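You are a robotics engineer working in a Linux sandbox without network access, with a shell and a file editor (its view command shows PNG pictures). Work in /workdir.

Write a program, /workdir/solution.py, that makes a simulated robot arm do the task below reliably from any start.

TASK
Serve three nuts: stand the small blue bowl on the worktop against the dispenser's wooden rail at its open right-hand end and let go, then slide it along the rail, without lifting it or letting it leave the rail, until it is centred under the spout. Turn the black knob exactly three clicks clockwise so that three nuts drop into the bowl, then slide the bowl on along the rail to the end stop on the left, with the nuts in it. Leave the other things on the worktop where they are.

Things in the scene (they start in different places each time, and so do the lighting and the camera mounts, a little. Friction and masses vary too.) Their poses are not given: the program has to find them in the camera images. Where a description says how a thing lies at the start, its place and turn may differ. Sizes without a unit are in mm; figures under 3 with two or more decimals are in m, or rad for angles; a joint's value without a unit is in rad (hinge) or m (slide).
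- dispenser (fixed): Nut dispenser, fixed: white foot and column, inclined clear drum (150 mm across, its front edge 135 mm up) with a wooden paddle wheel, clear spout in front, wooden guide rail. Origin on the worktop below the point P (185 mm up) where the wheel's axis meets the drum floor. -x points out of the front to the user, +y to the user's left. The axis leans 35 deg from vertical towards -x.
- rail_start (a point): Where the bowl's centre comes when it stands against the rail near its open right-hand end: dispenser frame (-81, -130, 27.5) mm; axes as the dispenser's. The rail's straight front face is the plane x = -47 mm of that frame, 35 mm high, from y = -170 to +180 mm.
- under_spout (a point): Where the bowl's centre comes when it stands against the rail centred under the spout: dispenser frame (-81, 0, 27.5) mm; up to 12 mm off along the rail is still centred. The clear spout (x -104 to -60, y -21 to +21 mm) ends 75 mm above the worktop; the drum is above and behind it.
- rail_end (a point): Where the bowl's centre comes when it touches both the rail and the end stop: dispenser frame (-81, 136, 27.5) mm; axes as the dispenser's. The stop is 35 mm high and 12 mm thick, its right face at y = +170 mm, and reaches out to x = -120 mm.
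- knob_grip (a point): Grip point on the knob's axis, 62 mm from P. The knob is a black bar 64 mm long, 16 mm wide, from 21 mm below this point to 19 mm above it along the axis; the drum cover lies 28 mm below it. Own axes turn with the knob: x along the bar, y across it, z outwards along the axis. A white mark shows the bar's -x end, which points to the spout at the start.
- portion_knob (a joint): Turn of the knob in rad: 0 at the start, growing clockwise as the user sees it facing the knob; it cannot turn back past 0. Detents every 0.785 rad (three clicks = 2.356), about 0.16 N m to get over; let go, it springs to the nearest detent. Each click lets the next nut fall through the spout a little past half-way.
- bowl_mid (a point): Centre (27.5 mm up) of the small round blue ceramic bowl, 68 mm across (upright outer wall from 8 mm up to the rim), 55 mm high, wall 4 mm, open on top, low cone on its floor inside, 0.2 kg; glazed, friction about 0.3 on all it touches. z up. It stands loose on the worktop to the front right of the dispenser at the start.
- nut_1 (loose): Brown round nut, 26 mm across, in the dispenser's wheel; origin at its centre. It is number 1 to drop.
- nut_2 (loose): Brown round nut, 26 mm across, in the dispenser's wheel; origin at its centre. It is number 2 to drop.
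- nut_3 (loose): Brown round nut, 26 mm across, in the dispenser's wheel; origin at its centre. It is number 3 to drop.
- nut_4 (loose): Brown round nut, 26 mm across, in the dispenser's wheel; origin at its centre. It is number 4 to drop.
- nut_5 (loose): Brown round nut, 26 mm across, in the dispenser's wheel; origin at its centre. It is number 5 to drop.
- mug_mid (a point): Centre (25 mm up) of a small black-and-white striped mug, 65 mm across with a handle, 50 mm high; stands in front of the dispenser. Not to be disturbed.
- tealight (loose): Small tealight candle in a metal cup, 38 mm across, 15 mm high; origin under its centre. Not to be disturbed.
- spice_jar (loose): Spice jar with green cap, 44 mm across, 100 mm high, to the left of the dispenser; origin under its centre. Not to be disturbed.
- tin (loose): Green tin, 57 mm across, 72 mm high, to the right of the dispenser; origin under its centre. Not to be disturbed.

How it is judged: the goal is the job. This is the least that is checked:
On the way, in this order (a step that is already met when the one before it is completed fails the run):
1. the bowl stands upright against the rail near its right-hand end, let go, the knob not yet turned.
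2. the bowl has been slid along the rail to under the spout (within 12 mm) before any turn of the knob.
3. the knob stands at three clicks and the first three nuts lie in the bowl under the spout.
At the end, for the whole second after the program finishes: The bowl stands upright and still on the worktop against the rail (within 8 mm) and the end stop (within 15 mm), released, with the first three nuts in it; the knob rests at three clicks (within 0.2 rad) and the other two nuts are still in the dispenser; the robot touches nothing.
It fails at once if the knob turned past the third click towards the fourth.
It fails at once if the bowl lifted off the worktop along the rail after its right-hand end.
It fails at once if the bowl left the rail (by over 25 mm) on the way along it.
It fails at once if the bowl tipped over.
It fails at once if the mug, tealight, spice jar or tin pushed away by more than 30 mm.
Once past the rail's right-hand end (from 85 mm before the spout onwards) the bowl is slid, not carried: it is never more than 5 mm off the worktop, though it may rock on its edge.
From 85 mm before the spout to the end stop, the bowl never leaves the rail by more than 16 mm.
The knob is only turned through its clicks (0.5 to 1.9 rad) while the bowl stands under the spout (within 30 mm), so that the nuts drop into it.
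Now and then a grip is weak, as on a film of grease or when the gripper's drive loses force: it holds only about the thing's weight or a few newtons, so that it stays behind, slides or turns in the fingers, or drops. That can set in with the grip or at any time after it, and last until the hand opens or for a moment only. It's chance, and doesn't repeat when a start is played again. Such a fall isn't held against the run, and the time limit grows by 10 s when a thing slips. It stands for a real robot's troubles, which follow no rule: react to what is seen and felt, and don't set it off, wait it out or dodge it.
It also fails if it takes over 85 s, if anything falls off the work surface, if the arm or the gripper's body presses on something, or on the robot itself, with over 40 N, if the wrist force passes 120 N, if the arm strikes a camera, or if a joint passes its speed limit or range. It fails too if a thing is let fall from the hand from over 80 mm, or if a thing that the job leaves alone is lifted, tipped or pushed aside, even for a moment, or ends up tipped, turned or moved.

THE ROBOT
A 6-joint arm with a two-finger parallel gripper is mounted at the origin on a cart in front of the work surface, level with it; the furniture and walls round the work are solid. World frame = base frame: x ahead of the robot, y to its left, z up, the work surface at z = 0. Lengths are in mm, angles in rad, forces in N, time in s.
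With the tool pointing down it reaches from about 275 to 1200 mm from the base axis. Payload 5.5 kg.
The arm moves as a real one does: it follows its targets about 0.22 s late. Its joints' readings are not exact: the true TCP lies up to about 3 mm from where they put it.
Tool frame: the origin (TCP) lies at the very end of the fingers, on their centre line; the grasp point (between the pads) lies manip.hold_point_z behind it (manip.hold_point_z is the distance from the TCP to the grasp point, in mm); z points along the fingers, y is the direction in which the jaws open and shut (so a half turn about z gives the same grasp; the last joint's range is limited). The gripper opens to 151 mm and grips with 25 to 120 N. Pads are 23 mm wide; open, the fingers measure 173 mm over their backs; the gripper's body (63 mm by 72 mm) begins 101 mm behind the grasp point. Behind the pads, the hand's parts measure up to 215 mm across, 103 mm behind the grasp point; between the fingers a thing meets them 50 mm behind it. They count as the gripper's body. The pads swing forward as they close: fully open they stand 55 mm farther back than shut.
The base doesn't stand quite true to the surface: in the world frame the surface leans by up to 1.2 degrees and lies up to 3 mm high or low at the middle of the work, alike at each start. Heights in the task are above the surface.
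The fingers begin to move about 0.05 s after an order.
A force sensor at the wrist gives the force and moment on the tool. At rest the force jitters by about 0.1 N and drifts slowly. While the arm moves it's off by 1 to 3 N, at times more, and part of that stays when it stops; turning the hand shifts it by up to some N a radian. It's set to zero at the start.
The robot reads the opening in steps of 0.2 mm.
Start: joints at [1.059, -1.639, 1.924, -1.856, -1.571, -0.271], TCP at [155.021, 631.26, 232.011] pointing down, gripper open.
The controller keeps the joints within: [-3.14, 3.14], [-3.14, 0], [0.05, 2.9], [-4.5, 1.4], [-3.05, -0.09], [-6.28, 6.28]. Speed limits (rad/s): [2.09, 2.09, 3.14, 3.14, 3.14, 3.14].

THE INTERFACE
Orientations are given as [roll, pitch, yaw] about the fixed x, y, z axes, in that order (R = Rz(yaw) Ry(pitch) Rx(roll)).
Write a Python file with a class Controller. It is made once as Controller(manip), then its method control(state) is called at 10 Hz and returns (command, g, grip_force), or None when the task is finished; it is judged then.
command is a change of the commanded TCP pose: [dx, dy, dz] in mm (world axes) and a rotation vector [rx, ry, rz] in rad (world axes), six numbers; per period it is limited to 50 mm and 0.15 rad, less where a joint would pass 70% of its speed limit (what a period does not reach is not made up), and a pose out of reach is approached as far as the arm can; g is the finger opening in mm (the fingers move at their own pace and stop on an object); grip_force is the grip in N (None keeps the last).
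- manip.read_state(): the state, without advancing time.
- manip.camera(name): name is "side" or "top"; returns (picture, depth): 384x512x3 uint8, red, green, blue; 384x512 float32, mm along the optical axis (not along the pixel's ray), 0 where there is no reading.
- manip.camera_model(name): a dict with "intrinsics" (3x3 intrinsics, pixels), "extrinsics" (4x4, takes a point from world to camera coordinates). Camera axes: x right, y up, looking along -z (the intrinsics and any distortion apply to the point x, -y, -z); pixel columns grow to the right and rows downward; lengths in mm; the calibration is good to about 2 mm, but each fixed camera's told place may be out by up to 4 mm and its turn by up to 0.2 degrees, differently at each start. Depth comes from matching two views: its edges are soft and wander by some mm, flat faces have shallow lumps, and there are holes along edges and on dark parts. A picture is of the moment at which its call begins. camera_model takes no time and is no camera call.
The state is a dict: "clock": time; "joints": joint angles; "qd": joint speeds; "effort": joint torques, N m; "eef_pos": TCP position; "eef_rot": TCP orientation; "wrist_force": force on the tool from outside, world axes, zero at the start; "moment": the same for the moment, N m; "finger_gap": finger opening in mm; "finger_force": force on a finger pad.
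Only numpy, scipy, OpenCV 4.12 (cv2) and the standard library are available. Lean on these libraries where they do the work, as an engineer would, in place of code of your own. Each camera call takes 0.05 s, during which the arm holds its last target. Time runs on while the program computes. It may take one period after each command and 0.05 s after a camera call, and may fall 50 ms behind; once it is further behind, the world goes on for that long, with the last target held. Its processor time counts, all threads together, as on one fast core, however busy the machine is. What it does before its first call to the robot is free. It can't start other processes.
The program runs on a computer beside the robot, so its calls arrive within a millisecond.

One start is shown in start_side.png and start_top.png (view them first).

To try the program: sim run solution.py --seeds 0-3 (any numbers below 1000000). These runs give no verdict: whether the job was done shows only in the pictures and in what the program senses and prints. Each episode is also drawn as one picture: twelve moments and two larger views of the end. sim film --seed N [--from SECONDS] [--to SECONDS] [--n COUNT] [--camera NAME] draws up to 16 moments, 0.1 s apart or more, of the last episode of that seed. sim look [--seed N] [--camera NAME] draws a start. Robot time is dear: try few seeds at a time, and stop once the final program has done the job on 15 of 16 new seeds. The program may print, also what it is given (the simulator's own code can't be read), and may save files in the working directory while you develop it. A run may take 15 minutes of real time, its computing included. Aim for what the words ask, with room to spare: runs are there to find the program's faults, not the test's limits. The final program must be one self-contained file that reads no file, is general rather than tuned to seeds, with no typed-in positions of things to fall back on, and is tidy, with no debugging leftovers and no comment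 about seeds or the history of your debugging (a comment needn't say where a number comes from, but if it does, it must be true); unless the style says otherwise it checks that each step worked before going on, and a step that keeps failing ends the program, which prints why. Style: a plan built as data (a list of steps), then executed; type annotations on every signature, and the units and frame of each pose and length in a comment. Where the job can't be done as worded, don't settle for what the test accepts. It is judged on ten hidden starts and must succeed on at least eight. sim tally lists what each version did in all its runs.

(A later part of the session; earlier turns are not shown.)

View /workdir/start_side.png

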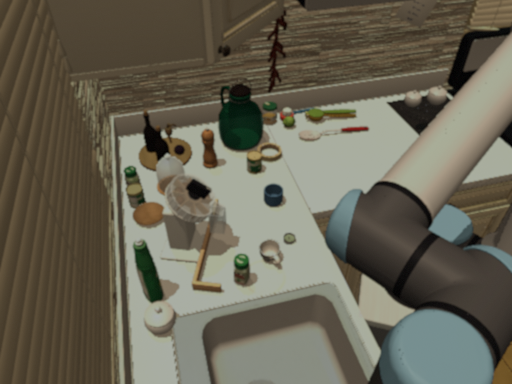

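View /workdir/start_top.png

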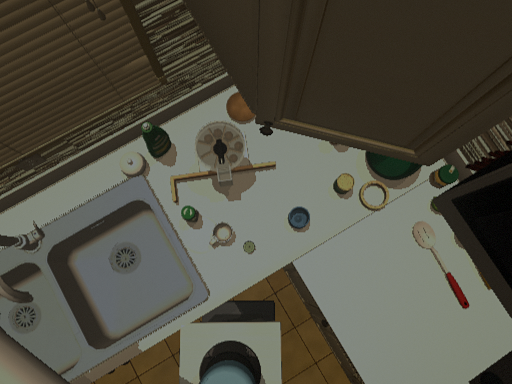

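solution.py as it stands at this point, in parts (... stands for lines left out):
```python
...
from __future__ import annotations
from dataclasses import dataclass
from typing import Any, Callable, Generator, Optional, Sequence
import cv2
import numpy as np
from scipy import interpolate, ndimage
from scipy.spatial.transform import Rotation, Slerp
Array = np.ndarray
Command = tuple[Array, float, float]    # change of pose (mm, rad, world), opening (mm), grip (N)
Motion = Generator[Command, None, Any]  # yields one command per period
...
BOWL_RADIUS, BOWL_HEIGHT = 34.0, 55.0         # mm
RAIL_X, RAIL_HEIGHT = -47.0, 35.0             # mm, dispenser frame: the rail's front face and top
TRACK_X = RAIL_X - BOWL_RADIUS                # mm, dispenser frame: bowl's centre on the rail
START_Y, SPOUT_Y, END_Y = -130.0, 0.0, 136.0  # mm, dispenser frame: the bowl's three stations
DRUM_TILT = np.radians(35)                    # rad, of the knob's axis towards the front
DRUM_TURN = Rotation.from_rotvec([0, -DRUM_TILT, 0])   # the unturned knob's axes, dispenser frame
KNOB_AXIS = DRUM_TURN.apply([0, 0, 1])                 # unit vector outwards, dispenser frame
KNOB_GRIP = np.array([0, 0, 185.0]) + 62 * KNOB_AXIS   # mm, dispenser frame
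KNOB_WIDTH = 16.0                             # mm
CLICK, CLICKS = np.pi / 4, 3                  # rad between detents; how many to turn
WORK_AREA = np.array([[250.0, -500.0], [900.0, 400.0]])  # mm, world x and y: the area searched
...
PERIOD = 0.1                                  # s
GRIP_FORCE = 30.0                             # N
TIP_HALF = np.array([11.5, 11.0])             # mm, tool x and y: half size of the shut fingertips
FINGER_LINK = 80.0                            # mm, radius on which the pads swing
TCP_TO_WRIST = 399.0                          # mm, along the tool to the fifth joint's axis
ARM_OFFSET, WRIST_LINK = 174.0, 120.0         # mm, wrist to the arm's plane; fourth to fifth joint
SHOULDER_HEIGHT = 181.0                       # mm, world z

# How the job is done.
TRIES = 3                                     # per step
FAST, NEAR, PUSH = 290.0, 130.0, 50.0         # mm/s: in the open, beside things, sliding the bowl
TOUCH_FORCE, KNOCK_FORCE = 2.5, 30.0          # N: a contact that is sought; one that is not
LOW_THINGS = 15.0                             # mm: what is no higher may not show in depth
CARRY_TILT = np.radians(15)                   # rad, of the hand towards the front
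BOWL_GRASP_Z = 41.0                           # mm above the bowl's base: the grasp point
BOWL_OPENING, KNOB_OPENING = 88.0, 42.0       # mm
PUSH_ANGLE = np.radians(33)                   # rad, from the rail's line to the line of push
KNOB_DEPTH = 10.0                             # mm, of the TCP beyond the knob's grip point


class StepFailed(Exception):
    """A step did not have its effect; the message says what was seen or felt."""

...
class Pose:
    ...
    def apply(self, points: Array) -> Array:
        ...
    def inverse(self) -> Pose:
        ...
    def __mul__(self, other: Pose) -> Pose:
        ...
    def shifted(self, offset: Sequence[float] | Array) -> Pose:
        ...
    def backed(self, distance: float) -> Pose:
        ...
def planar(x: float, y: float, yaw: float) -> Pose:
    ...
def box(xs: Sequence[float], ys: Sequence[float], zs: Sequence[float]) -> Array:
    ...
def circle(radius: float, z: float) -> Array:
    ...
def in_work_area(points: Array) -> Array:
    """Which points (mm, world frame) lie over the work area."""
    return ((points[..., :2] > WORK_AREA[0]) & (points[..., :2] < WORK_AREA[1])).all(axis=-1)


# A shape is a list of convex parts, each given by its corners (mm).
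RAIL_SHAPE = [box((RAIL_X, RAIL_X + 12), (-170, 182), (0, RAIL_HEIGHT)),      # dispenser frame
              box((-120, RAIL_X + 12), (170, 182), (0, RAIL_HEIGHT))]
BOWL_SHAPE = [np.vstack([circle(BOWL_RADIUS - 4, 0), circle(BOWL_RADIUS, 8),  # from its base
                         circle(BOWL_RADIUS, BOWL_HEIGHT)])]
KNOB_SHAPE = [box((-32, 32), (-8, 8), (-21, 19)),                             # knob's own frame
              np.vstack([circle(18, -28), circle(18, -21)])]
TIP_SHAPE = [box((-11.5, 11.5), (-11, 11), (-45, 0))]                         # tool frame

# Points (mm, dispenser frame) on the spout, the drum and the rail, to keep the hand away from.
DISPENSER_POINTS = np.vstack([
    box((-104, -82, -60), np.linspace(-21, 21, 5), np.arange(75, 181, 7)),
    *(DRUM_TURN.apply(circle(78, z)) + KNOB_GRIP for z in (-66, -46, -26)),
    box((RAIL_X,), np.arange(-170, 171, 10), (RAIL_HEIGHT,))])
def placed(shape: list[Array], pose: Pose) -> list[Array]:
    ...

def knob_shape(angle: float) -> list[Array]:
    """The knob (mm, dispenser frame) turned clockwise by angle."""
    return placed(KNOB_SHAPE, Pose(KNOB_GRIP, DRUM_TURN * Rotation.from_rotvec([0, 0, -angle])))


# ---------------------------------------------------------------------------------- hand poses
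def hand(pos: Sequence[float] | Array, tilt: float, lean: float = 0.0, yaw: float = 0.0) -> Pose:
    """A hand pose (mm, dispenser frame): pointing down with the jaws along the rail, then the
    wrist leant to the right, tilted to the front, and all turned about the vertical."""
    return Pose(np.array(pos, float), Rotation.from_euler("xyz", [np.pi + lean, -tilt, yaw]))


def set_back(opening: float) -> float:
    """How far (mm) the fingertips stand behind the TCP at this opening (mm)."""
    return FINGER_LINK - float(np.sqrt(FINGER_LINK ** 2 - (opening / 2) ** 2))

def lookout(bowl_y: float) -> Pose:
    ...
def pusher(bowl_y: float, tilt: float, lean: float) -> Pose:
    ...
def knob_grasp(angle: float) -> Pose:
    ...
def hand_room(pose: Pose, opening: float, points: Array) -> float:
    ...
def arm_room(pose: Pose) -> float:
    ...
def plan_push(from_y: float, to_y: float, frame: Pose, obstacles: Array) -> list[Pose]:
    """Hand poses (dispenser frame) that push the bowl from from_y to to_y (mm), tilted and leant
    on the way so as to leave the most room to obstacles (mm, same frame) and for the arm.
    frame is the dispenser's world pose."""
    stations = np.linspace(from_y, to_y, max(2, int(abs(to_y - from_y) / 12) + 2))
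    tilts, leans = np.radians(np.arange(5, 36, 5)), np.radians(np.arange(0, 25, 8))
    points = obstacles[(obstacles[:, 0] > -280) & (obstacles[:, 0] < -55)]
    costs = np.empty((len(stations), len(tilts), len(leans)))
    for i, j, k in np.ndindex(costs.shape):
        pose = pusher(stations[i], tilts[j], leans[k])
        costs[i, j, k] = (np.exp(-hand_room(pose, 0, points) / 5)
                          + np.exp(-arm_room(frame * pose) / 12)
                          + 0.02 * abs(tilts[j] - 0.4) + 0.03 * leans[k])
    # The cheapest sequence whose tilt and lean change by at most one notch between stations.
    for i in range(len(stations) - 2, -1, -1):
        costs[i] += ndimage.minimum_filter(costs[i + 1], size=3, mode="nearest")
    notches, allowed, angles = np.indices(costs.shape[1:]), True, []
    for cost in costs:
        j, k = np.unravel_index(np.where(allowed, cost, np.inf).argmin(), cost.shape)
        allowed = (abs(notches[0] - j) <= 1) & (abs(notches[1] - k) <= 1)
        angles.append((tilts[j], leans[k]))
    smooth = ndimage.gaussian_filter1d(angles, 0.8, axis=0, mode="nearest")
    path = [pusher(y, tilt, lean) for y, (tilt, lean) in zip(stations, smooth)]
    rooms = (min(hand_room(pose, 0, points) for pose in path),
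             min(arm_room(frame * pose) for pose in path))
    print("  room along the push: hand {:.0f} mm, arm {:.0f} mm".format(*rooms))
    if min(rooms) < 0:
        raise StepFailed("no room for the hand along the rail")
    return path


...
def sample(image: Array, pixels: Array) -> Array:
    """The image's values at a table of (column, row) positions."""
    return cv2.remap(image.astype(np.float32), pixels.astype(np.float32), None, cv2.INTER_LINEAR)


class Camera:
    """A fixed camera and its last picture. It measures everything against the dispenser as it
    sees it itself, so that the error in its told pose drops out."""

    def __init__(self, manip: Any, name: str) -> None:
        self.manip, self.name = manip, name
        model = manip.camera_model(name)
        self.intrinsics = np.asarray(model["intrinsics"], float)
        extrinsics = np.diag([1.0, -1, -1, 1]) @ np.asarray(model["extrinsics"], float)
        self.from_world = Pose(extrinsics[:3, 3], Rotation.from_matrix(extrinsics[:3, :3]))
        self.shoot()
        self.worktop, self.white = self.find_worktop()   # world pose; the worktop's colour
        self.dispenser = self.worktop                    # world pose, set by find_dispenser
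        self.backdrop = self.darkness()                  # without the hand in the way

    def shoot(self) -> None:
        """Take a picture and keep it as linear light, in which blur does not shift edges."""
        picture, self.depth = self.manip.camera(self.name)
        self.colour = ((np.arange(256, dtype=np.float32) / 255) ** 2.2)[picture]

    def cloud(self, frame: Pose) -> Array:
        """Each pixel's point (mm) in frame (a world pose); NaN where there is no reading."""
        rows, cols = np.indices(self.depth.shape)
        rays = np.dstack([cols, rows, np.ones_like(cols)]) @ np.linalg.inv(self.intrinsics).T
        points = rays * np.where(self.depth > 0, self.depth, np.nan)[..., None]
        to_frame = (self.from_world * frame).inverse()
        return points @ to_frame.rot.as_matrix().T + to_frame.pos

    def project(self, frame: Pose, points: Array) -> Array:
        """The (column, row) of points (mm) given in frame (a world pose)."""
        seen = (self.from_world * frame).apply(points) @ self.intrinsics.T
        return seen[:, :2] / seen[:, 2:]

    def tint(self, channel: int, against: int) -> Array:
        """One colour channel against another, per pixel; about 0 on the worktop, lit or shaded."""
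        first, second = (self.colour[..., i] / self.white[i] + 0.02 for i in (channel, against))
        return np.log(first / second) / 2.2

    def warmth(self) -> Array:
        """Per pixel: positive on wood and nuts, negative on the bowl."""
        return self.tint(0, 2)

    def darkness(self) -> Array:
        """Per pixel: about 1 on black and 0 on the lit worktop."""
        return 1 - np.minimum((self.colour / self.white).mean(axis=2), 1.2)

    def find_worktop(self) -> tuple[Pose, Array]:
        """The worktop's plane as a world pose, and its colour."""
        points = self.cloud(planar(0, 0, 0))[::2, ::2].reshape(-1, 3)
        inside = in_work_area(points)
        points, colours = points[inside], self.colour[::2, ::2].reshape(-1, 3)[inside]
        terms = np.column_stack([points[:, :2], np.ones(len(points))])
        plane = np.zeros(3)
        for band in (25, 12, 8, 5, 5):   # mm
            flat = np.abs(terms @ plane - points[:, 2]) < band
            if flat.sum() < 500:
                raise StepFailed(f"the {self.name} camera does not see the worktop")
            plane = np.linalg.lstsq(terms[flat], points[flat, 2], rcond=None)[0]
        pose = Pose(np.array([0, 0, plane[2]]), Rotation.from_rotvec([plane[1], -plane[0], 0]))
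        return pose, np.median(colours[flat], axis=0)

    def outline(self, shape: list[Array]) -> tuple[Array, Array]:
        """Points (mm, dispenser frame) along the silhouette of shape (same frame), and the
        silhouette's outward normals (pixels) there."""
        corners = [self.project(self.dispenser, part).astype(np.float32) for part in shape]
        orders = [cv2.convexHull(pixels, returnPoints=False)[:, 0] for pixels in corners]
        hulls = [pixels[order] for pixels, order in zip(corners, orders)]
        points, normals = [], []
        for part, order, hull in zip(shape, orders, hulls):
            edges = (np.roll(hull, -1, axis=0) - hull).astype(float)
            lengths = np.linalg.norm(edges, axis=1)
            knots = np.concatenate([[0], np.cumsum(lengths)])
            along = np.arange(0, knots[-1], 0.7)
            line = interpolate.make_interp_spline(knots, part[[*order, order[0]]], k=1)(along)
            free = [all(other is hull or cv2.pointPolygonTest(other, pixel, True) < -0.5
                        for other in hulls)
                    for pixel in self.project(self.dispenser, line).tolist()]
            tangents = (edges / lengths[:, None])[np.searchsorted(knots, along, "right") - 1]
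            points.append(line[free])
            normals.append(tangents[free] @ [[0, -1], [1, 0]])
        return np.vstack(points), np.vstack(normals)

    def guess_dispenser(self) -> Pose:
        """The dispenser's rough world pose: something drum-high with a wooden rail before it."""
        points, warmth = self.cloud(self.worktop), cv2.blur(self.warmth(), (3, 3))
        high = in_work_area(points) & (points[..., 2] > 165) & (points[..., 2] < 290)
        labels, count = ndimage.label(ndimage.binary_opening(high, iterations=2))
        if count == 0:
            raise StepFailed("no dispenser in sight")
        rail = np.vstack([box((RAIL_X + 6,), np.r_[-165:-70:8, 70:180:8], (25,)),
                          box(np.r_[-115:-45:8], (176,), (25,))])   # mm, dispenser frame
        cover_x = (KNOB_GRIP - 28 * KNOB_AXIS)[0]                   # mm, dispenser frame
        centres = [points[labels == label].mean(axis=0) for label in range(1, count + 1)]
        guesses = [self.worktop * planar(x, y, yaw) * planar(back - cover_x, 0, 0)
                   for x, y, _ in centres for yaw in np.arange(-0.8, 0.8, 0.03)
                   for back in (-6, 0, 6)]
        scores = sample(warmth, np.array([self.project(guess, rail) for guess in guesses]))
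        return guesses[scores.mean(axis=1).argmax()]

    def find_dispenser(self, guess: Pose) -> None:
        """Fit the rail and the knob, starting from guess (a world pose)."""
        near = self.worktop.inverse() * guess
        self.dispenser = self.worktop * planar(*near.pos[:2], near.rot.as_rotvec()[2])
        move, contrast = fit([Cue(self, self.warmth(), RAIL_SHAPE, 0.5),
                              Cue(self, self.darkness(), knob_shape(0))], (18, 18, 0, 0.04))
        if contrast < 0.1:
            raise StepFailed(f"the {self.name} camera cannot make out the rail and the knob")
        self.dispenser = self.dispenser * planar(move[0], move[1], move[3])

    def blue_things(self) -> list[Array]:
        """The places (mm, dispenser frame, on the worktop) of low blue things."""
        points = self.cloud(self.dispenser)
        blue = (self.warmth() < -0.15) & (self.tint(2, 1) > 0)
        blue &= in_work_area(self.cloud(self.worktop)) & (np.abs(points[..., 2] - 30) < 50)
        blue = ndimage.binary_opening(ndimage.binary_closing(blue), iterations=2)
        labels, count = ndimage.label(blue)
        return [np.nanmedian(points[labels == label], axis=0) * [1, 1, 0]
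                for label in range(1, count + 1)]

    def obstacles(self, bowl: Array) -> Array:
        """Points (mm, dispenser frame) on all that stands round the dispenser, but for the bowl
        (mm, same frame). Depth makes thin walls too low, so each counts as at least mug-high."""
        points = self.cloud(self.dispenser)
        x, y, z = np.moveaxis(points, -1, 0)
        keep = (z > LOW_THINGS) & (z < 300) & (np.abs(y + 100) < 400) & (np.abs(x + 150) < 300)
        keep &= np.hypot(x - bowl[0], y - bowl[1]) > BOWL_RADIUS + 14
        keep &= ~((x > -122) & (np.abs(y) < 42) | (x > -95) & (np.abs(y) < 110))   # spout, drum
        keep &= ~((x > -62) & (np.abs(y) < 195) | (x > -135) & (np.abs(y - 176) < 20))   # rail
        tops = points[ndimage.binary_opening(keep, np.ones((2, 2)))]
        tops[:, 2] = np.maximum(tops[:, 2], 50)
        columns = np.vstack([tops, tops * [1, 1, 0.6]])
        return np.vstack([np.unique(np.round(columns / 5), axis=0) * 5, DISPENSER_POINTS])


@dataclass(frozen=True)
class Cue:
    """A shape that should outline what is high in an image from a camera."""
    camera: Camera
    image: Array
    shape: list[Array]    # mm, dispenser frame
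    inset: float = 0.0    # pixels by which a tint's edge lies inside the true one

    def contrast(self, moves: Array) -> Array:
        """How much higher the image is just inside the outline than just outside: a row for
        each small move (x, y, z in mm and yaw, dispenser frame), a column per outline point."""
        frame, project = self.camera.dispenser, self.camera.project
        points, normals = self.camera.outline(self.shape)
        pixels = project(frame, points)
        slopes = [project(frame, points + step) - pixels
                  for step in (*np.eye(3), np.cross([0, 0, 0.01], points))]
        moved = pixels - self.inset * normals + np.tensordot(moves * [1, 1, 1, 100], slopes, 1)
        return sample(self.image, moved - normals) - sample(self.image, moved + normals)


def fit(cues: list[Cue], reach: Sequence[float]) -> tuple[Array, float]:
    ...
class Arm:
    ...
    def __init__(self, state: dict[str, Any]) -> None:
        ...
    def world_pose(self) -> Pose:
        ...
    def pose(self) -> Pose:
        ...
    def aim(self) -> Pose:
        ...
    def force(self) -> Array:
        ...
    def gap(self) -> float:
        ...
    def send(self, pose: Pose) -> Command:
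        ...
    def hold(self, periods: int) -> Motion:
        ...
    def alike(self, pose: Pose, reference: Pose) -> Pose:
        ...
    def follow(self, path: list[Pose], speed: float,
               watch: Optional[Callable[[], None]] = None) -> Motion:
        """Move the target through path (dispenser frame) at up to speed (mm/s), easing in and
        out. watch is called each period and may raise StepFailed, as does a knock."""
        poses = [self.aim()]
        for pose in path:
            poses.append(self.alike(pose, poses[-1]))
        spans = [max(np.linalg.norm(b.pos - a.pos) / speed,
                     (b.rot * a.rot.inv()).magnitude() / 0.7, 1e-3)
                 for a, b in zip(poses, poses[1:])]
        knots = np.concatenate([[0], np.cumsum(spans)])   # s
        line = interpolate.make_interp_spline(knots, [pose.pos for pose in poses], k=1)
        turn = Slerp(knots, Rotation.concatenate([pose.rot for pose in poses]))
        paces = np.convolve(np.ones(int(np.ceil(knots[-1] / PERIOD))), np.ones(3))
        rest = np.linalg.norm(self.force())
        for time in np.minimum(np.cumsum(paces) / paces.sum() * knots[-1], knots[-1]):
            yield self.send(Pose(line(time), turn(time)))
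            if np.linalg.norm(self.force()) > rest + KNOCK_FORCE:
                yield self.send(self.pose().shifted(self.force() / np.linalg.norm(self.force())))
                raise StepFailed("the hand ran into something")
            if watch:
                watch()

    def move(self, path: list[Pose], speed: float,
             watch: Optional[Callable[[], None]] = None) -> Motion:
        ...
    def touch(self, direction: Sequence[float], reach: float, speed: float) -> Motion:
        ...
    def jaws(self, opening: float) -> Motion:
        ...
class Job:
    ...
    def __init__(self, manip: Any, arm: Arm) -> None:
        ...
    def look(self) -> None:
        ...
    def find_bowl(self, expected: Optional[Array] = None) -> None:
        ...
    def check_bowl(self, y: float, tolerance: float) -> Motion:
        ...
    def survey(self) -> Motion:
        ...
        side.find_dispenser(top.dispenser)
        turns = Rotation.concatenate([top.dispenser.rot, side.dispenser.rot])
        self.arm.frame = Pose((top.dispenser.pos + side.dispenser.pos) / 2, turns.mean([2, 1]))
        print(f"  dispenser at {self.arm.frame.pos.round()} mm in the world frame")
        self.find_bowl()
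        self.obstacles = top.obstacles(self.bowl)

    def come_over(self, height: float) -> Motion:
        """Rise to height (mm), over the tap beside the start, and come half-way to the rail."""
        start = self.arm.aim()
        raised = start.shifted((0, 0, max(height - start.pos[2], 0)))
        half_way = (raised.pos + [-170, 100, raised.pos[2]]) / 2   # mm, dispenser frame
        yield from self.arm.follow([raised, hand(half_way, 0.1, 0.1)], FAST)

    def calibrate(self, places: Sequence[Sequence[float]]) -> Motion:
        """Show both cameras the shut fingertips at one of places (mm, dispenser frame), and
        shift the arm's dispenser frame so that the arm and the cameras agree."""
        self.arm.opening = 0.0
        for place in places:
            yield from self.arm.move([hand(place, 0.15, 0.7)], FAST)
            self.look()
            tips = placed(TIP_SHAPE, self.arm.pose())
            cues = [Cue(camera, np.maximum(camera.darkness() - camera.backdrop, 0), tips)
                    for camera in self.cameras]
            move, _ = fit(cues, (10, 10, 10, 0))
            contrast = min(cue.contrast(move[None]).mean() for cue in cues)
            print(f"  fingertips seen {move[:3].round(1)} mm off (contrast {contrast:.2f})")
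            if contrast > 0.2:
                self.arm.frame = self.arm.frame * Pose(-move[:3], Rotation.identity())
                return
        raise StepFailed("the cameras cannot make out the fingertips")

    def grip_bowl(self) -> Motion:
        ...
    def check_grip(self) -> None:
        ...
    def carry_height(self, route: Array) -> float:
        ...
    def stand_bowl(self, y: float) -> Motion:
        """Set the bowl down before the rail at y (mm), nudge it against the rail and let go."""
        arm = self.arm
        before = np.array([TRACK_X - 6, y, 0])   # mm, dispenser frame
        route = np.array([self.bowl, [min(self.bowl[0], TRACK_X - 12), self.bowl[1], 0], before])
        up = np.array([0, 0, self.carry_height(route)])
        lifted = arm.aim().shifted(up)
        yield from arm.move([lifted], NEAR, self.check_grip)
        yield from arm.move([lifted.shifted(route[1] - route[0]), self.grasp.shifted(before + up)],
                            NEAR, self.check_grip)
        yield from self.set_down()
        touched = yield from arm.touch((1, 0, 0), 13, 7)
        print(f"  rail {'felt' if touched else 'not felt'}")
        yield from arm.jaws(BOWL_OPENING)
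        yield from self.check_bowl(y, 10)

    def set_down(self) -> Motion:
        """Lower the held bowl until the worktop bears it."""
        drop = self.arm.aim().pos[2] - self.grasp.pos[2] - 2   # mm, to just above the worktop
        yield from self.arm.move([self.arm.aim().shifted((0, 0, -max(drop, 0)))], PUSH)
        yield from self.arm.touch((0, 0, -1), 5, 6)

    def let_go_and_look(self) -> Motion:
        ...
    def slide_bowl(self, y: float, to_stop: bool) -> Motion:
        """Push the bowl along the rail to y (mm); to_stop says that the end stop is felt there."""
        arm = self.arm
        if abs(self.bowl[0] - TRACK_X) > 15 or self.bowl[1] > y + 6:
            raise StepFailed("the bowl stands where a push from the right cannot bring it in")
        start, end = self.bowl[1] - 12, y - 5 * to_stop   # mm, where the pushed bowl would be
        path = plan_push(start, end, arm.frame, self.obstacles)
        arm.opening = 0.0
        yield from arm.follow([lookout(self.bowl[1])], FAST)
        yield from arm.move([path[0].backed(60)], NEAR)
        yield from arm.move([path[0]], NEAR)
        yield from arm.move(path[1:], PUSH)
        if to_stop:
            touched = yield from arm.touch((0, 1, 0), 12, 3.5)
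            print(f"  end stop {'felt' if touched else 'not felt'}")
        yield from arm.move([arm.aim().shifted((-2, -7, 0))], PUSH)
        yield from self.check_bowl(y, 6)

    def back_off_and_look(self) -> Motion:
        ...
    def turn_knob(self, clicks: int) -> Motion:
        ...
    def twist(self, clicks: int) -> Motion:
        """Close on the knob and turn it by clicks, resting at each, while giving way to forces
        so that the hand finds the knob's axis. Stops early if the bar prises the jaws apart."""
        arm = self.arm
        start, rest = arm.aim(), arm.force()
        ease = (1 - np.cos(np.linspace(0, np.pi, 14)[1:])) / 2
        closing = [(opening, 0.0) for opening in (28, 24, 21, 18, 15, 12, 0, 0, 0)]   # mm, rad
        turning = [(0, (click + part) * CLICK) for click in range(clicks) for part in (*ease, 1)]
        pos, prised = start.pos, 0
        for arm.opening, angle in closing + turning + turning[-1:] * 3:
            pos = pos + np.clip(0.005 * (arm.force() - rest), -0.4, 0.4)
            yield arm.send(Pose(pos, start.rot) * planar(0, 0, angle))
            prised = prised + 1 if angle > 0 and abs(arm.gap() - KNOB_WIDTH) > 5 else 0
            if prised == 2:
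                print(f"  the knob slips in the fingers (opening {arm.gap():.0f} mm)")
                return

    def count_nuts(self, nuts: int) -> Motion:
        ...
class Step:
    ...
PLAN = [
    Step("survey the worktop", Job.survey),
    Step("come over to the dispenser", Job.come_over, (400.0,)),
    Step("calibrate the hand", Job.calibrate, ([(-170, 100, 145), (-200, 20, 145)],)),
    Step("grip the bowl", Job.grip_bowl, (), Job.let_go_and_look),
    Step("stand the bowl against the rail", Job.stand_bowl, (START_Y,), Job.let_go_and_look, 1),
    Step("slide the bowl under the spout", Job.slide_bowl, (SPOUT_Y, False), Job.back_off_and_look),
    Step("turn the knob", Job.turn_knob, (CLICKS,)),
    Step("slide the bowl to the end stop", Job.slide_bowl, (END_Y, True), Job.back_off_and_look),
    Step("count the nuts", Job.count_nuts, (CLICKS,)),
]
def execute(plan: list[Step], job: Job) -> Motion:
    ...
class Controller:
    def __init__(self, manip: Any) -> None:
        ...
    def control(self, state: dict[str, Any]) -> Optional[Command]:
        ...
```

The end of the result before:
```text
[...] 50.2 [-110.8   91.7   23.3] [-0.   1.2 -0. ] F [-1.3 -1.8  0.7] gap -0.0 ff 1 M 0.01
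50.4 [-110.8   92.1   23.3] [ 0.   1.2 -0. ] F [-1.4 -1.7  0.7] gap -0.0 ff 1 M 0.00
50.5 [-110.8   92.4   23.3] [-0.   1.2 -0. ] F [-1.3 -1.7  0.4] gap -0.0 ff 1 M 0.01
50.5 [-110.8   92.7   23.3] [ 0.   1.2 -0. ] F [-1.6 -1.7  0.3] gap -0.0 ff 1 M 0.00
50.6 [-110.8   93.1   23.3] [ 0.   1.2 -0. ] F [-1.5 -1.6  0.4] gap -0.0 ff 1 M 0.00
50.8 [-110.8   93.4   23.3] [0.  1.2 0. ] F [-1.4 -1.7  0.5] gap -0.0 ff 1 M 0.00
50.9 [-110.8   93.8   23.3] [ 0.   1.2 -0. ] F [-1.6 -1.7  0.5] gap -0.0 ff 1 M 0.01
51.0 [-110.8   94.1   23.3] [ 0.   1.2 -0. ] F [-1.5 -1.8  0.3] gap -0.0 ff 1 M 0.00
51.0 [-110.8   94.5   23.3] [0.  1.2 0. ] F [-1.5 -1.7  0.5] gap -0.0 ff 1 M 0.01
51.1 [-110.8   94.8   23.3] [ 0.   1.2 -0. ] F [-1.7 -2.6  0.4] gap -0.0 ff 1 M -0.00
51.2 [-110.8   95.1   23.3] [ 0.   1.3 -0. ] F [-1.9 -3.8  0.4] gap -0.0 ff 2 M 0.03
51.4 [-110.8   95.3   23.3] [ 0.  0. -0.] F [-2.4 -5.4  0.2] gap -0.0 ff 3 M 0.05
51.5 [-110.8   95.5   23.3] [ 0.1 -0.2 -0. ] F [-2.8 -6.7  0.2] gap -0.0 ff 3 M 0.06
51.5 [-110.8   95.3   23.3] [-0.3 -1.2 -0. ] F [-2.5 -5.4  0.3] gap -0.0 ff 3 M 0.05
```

```bash
cd /workdir; cat > dev/cal.py <<'E'
import sys,pickle,glob
sys.path.insert(0,'/workdir')
import numpy as np,cv2, solution as S
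np.set_printoptions(precision=1,suppress=True)
rows=[]
for f in (sorted(glob.glob('dev/log_*.pkl')) if len(sys.argv)<2 else [f'dev/log_{k}.pkl' for k in sys.argv[1:]]):
    L=pickle.load(open(f,'rb'));pics=list(L['pics'])
    class M:
        def camera(s,n): e=pics.pop(0);arm.state=e[1];return e[2]
        def camera_model(s,n): return L['models'][n]
    arm=S.Arm(pics[0][1]);job=S.Job(M(),arm);list(job.survey());job.look()
    tips=S.placed(S.TIP_SHAPE,arm.pose())
    cues=[S.Cue(c,np.maximum(c.darkness()-c.backdrop,0),tips) for c in job.cameras]
    mv,_=S.fit(cues,(10,10,10,0));fr=arm.frame*S.Pose(-mv[:3],S.Rotation.identity())
    p=fr.pos;print(f,mv,'table z at (600,-60):',round(p[2]+0.0167*(-60-p[1])+0.0085*(600-p[0]),1),[c.dispenser.pos-p for c in job.cameras])
    T=[]
    for cue,e in zip(cues,L['pics'][2:4]):
        c=cue.camera;pts,n=c.outline([tips[0]+mv[:3]]);px=c.project(c.dispenser,pts);u,v=px.mean(0).astype(int)
        A=cv2.resize(e[2][0][v-20:v+20,u-20:u+20,::-1],None,fx=8,fy=8,interpolation=0);B=cv2.cvtColor(cv2.resize((cue.image.clip(0,1)*255).astype('u1')[v-20:v+20,u-20:u+20],None,fx=8,fy=8,interpolation=0),8)
        for q in px: cv2.circle(B,tuple(((q-[u-20,v-20]+.5)*8).astype(int).tolist()),1,(0,0,255))
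        T+=[A,B]
    rows.append(np.hstack(T))
cv2.imwrite('dev/cal.png',np.vstack(rows[:6]))
E
python3 dev/cal.py
```

View /workdir/dev/cal.png

```text
  dispenser at [ 526. -114.    2.] mm in the world frame
  bowl at x -134.0, y -137.5 mm (contrast 0.45)
dev/log_7111.pkl [-2.9  1.8  7.3  0. ] table z at (600,-60): -4.1 [array([-0.3, -1.8,  9.7]), array([-5. ,  6. ,  4.9])]
```

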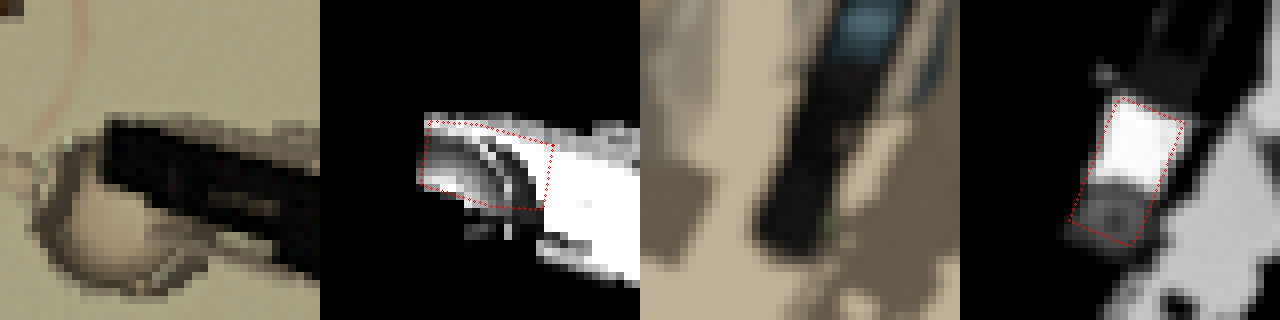

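```bash
cd /workdir; python3 - <<'E'
s=open('solution.py').read()
def rep(a,b):
    global s
    assert s.count(a)==1,(s.count(a),a)
    s=s.replace(a,b)
rep('''        self.backdrop = self.darkness()                  # without the hand in the way
''','')
rep('''    def darkness(self) -> Array:
        """Per pixel: about 1 on black and 0 on the lit worktop."""
        return 1 - np.minimum((self.colour / self.white).mean(axis=2), 1.2)
''','''    def darkness(self, level: float = 1.0) -> Array:
        """Per pixel: about 1 on black, and 0 at level times the lit worktop's brightness."""
        return 1 - np.minimum((self.colour / self.white).mean(axis=2) / level, 1.2)
''')
rep('''    inset: float = 0.0    # pixels by which a tint's edge lies inside the true one
''','''    inset: float = 0.0    # pixels by which the image's edge lies inside the true one
    ceiling: float = np.inf   # mm, dispenser frame: the outline counts up to this height
''')
rep('''        pixels = project(frame, points)
''','''        low = points[:, 2] < self.ceiling
        points, normals = points[low], normals[low]
        pixels = project(frame, points)
''')
rep("(-11, 11), (-45, 0))]  ","(-11, 11), (-80, 0))]  ")
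a=s.index("            tips = placed(TIP_SHAPE");b=s.index('            print(f"  fingertips seen')
s=s[:a]+'''            move, contrast = self.find_fingertips()
'''+s[b:]
rep("move[:3].round(1)} mm off","move.round(1)} mm off");rep("Pose(-move[:3], Rot","Pose(-move, Rot")
rep('''    def come_over(''','''    def find_fingertips(self) -> tuple[Array, float]:
        """How far (mm, dispenser frame) the shut fingertips appear from where the arm puts them,
        and the contrast of their outline in the poorer of the two pictures."""
        pose = self.arm.pose()
        contrast, move = 1.0, np.zeros(3)
        # First by deep black, which no shadow imitates; then by the true, unshifted edges.
        for level, inset, reach in ((0.15, 0.8, 10), (1.0, 0.0, 1.5)):
            tips = placed(TIP_SHAPE, pose.shifted(move))
            cues = [Cue(camera, camera.darkness(level), tips, inset, pose.pos[2] + move[2] + 35)
                    for camera in self.cameras]
            step, _ = fit(cues, (reach, reach, reach, 0))
            move = move + step[:3]
            contrast = min(contrast, *(cue.contrast(step[None]).mean() for cue in cues))
        return move, float(contrast)

    def come_over(''')
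rep("if contrast > 0.2:","if contrast > 0.12:")
rep('''def hand(pos: Sequence[float] | Array, tilt: float, lean: float = 0.0, yaw: float = 0.0) -> Pose:
    """A hand pose (mm, dispenser frame): pointing down with the jaws along the rail, then the
    wrist leant to the right, tilted to the front, and all turned about the vertical."""
    return Pose(np.array(pos, float), Rotation.from_euler("xyz", [np.pi + lean, -tilt, yaw]))
''','''def hand(pos: Sequence[float] | Array, tilt: float, lean: float = 0.0) -> Pose:
    """A hand pose (mm, dispenser frame): pointing down with the jaws along the rail, then with
    the wrist tilted to the front, and then leant to the right."""
    return Pose(np.array(pos, float), Rotation.from_euler("xyx", [np.pi, -tilt, lean]))
''')
rep("np.radians(33) ","np.radians(25) ")
rep("np.radians(np.arange(0, 25, 8))","np.radians(np.arange(0, 31, 6))")
rep("magnitude() / 0.7, 1e-3)","magnitude() / min(speed / 200, 0.7), 1e-3)")
rep("TOUCH_FORCE, KNOCK_FORCE = 2.5, 30.0 ","TOUCH_FORCE, KNOCK_FORCE = 2.5, 14.0 ")
rep("TRACK_X - 6, y, 0]","TRACK_X - 4, y, 0]");rep("(1, 0, 0), 13, 7)","(1, 0, 0), 10, 3.5)")
rep("self.grasp.pos[2] - 2 ","self.grasp.pos[2] - 1.5 ");rep("(0, 0, -1), 5, 6)","(0, 0, -1), 4, 3.5)")
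rep("y - 5 * to_stop","y - 4 * to_stop");rep("(0, 1, 0), 12, 3.5)","(0, 1, 0), 12, 5)")
rep("np.pi, 14)[1:]","np.pi, 16)[1:]")
rep('''            pos = pos + np.clip(0.005 * (arm.force() - rest), -0.4, 0.4)
''','''            force = arm.force() - rest
            give = 0.012 * force - 0.007 * (force @ KNOB_AXIS) * KNOB_AXIS   # mm
            pos = pos + np.clip(give, -0.5, 0.5)
''')
open('solution.py','w').write(s)
s=open('dev/cal.py').read()
s=s.replace("cues=[S.Cue(c,np.maximum(c.darkness()-c.backdrop,0),tips) for c in job.cameras]","cues=[S.Cue(c,c.darkness(.15),tips) for c in job.cameras]").replace("mv,_=S.fit(cues,(10,10,10,0));","mv,cc=job.find_fingertips();print(cc);")
open('dev/cal.py','w').write(s)
E
python3 dev/cal.py; OMP_NUM_THREADS=1 OPENBLAS_NUM_THREADS=1 python3 dev/mock.py
```

View /workdir/dev/cal.png

```text
  dispenser at [ 526. -114.    2.] mm in the world frame
  bowl at x -134.0, y -137.5 mm (contrast 0.45)
0.5426979660987854
dev/log_7111.pkl [-2.3  5.  -1.7] table z at (600,-60): 4.9 [array([0.8, 1.4, 0.8]), array([-3.8,  9.2, -4.1])]
[610. -13.   1.] T 51 v [0.59 0.24 0.15 0.39 0.26 0.34] self [86. 86. 88. 85. 87. 48.] cup [184. 183. 140. 170. 173. 183.] hand [54. 53. 14. 19. 28.  7.] q3 2.80 [': hand 19 mm, arm 83 mm', ': hand 8 mm, arm 39 mm']
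[645.   0.   4.] T 51 v [0.54 0.25 0.14 0.36 0.26 0.32] self [86. 86. 88. 85. 88. 59.] cup [154. 149. 115. 142. 153. 154.] hand [54. 52. 14. 19. 28.  8.] q3 2.79 [': hand 19 mm, arm 90 mm', ': hand 8 mm, arm 48 mm']
[614. -31.   3.] T 50 v [0.6  0.25 0.16 0.4  0.26 0.35] self [86. 86. 88. 85. 88. 48.] cup [189. 187. 143. 180. 168. 179.] hand [55. 41. 14. 17. 28.  9.] q3 2.81 [': hand 17 mm, arm 101 mm', ': hand 9 mm, arm 39 mm']
[666. -49.   2.] T 51 v [0.5  0.22 0.14 0.35 0.26 0.34] self [85. 85. 88. 85. 88. 56.] cup [147. 145. 105. 136. 126. 131.] hand [55. 50. 14. 19. 28. 12.] q3 2.79 [': hand 19 mm, arm 88 mm', ': hand 13 mm, arm 46 mm']
[ 579. -172.   -7.] T 51 v [0.73 0.27 0.13 0.23 0.26 0.21] self [87. 87. 88. 85. 86. 58.] cup [132. 110.  79.  79. 164. 141.] hand [54. 53. 14. 19. 28. 11.] q3 2.78 [': hand 19 mm, arm 184 mm', ': hand 12 mm, arm 51 mm']
[621. -52.   3.] T 51 v [0.56 0.25 0.15 0.39 0.26 0.35] self [86. 86. 88. 85. 88. 56.] cup [186. 182. 139. 177. 157. 169.] hand [55. 53. 14. 17. 28.  9.] q3 2.79 [': hand 17 mm, arm 102 mm', ': hand 9 mm, arm 47 mm']
[588. -27.   2.] T 51 v [0.64 0.38 0.17 0.42 0.26 0.37] self [86. 86. 88. 85. 87. 32.] cup [210. 162. 164. 201. 189. 203.] hand [54. 52. 14. 17. 28.  6.] q3 2.83 [': hand 17 mm, arm 94 mm', ': hand 8 mm, arm 27 mm']
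[630.  -1.   2.] T 51 v [0.55 0.21 0.18 0.38 0.26 0.33] self [86. 86. 88. 85. 88. 52.] cup [170. 179. 130. 160. 165. 169.] hand [54. 54. 14. 19. 28.  9.] q3 2.80 [': hand 19 mm, arm 74 mm', ': hand 9 mm, arm 42 mm']
[584. -76.   2.] T 51 v [0.64 0.41 0.16 0.42 0.26 0.46] self [86. 86. 88. 83. 87. 40.] cup [211. 183. 163. 193. 181. 198.] hand [54. 40. 14. 19. 28.  9.] q3 2.81 [': hand 19 mm, arm 75 mm', ': hand 9 mm, arm 34 mm']
[603. -75.   9.] T 51 v [0.62 0.23 0.18 0.36 0.26 0.46] self [86. 86. 88. 85. 87. 59.] cup [178. 179. 134. 161. 162. 178.] hand [54. 54. 14. 19. 28. 12.] q3 2.78 [': hand 19 mm, arm 114 mm', ': hand 12 mm, arm 51 mm']
[678. -36.   4.] T 53 v [0.48 0.24 0.17 0.34 0.26 0.34] self [85. 85. 88. 85. 88. 66.] cup [137. 148.  96. 127. 121. 123.] hand [55. 54. 14. 19. 28. 12.] q3 2.77 [': hand 19 mm, arm 92 mm', ': hand 13 mm, arm 57 mm']
[ 617. -170.   -2.] T 52 v [0.63 0.23 0.15 0.23 0.26 0.27] self [87. 87. 88. 85. 86. 77.] cup [120. 115.  65.  65. 139. 134.] hand [54. 55. 14. 19. 28. 11.] q3 2.76 [': hand 19 mm, arm 207 mm', ': hand 12 mm, arm 66 mm']
[ 526. -114.    2.] T 51 v [0.82 0.31 0.17 0.44 0.26 0.57] self [72. 86. 88. 63. 86. 28.] cup [231. 224. 192. 192. 224. 249.] hand [54. 43. 14. 19. 28. 11.] q3 2.81 [': hand 19 mm, arm 82 mm', ': hand 11 mm, arm 36 mm']
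[667. -82.   1.] T 52 v [0.53 0.22 0.13 0.33 0.26 0.32] self [85. 86. 88. 85. 88. 61.] cup [143. 141.  97. 125. 115. 123.] hand [55. 53. 14. 19. 28. 12.] q3 2.78 [': hand 19 mm, arm 114 mm', ': hand 13 mm, arm 51 mm']
[ 551. -126.    3.] T 51 v [0.75 0.27 0.13 0.25 0.26 0.49] self [87. 87. 88. 85. 86. 62.] cup [155. 143. 103. 103. 198. 165.] hand [54. 46. 14. 19. 28. 12.] q3 2.77 [': hand 19 mm, arm 150 mm', ': hand 12 mm, arm 64 mm']
[610. -90.  -4.] T 51 v [0.62 0.25 0.15 0.34 0.26 0.42] self [86. 86. 88. 85. 87. 55.] cup [174. 173. 130. 151. 161. 175.] hand [54. 53. 14. 19. 28. 12.] q3 2.79 [': hand 19 mm, arm 119 mm', ': hand 12 mm, arm 46 mm']
[604. -64.   5.] T 50 v [0.61 0.3  0.2  0.37 0.26 0.42] self [86. 86. 88. 85. 87. 50.] cup [183. 180. 137. 167. 165. 180.] hand [54. 20. 14. 19. 28. 11.] q3 2.80 [': hand 19 mm, arm 107 mm', ': hand 12 mm, arm 42 mm']
[657. -21.  -5.] T 52 v [0.53 0.24 0.14 0.3  0.26 0.25] self [86. 86. 88. 85. 87. 61.] cup [125. 126.  83.  97. 127. 130.] hand [54. 54. 14. 19. 28. 11.] q3 2.79 [': hand 19 mm, arm 163 mm', ': hand 12 mm, arm 49 mm']
[585. -45.   7.] T 51 v [0.63 0.26 0.14 0.34 0.26 0.46] self [86. 87. 88. 85. 86. 60.] cup [177. 148. 136. 158. 177. 192.] hand [54. 52. 14. 19. 28. 12.] q3 2.78 [': hand 19 mm, arm 116 mm', ': hand 12 mm, arm 58 mm']
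[642. -23.   6.] T 51 v [0.52 0.23 0.14 0.37 0.26 0.32] self [85. 86. 88. 85. 88. 43.] cup [162. 161. 119. 151. 148. 156.] hand [54. 53. 14. 19. 28. 10.] q3 2.81 [': hand 19 mm, arm 81 mm', ': hand 10 mm, arm 33 mm']
[545. -60.   0.] T 51 v [0.74 0.25 0.21 0.49 0.26 0.56] self [86. 86. 88. 69. 87. 29.] cup [250. 218. 202. 235. 214. 235.] hand [54. 17. 14. 17. 28.  8.] q3 2.83 [': hand 17 mm, arm 76 mm', ': hand 9 mm, arm 26 mm']
[ 510. -130.    0.] T 51 v [0.88 0.27 0.2  0.45 0.26 0.6 ] self [59. 75. 88. 61. 86.  9.] cup [228. 223. 192. 192. 236. 261.] hand [54. 11.  9. 19. 28. 11.] q3 2.81 [': hand 19 mm, arm 86 mm', ': hand 12 mm, arm 36 mm']
[ 520. -170.    0.] T 51 v [0.85 0.26 0.2  0.23 0.26 0.49] self [88. 88. 88. 86. 86. 58.] cup [136. 127.  81.  81. 185. 145.] hand [54. 11.  9. 19. 28. 12.] q3 2.77 [': hand 19 mm, arm 166 mm', ': hand 13 mm, arm 63 mm']
[ 680. -170.    0.] T 51 v [0.55 0.26 0.1  0.21 0.26 0.24] self [87. 87. 88. 85. 86. 85.] cup [67. 69. 37. 44. 73. 73.] hand [54. 53. 14. 19. 28. 12.] q3 2.70 [': hand 19 mm, arm 265 mm', ': hand 13 mm, arm 98 mm']
[ 680. -170.    0.] T 51 v [0.54 0.23 0.12 0.29 0.26 0.3 ] self [86. 86. 88. 85. 88. 85.] cup [113. 117.  68.  95.  96. 100.] hand [55. 53. 14. 19. 28. 12.] q3 2.73 [': hand 19 mm, arm 172 mm', ': hand 13 mm, arm 82 mm']
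[690.   0.   0.] T 52 v [0.48 0.2  0.13 0.28 0.26 0.27] self [86. 86. 88. 85. 87. 79.] cup [89. 98. 57. 67. 90. 90.] hand [54. 54. 14. 19. 28. 12.] q3 2.75 [': hand 19 mm, arm 186 mm', ': hand 13 mm, arm 69 mm']
[645.   0.   4.] T 39 v [0.54 0.25 0.14 0.36 0.26 0.  ] self [8.6e+01 8.6e+01 8.8e+01 8.5e+01 8.8e+01 1.0e+09] cup [1.54e+02 1.49e+02 1.15e+02 1.42e+02 1.53e+02 1.00e+09] hand [3.5e+01 2.6e+01 1.4e+01 1.9e+01 2.8e+01 1.0e+09] q3 2.72 [': hand 19 mm, arm 90 mm', ': hand -5 mm, arm 42 mm', ' the hand along the rail']
[645.   0.   4.] T 51 v [0.54 0.25 0.14 0.36 0.26 0.35] self [86. 86. 88. 85. 88. 60.] cup [154. 149. 115. 142. 153. 154.] hand [37. 38. 14. 19. 28.  2.] q3 2.79 [': hand 19 mm, arm 90 mm', ': hand 8 mm, arm 48 mm']
[ 526. -114.    2.] T 51 v [0.82 0.31 0.17 0.44 0.26 0.56] self [72. 86. 88. 63. 86. 27.] cup [231. 224. 192. 192. 224. 249.] hand [37. 38. 14. 19. 28.  5.] q3 2.81 [': hand 19 mm, arm 82 mm', ': hand 11 mm, arm 36 mm']
```

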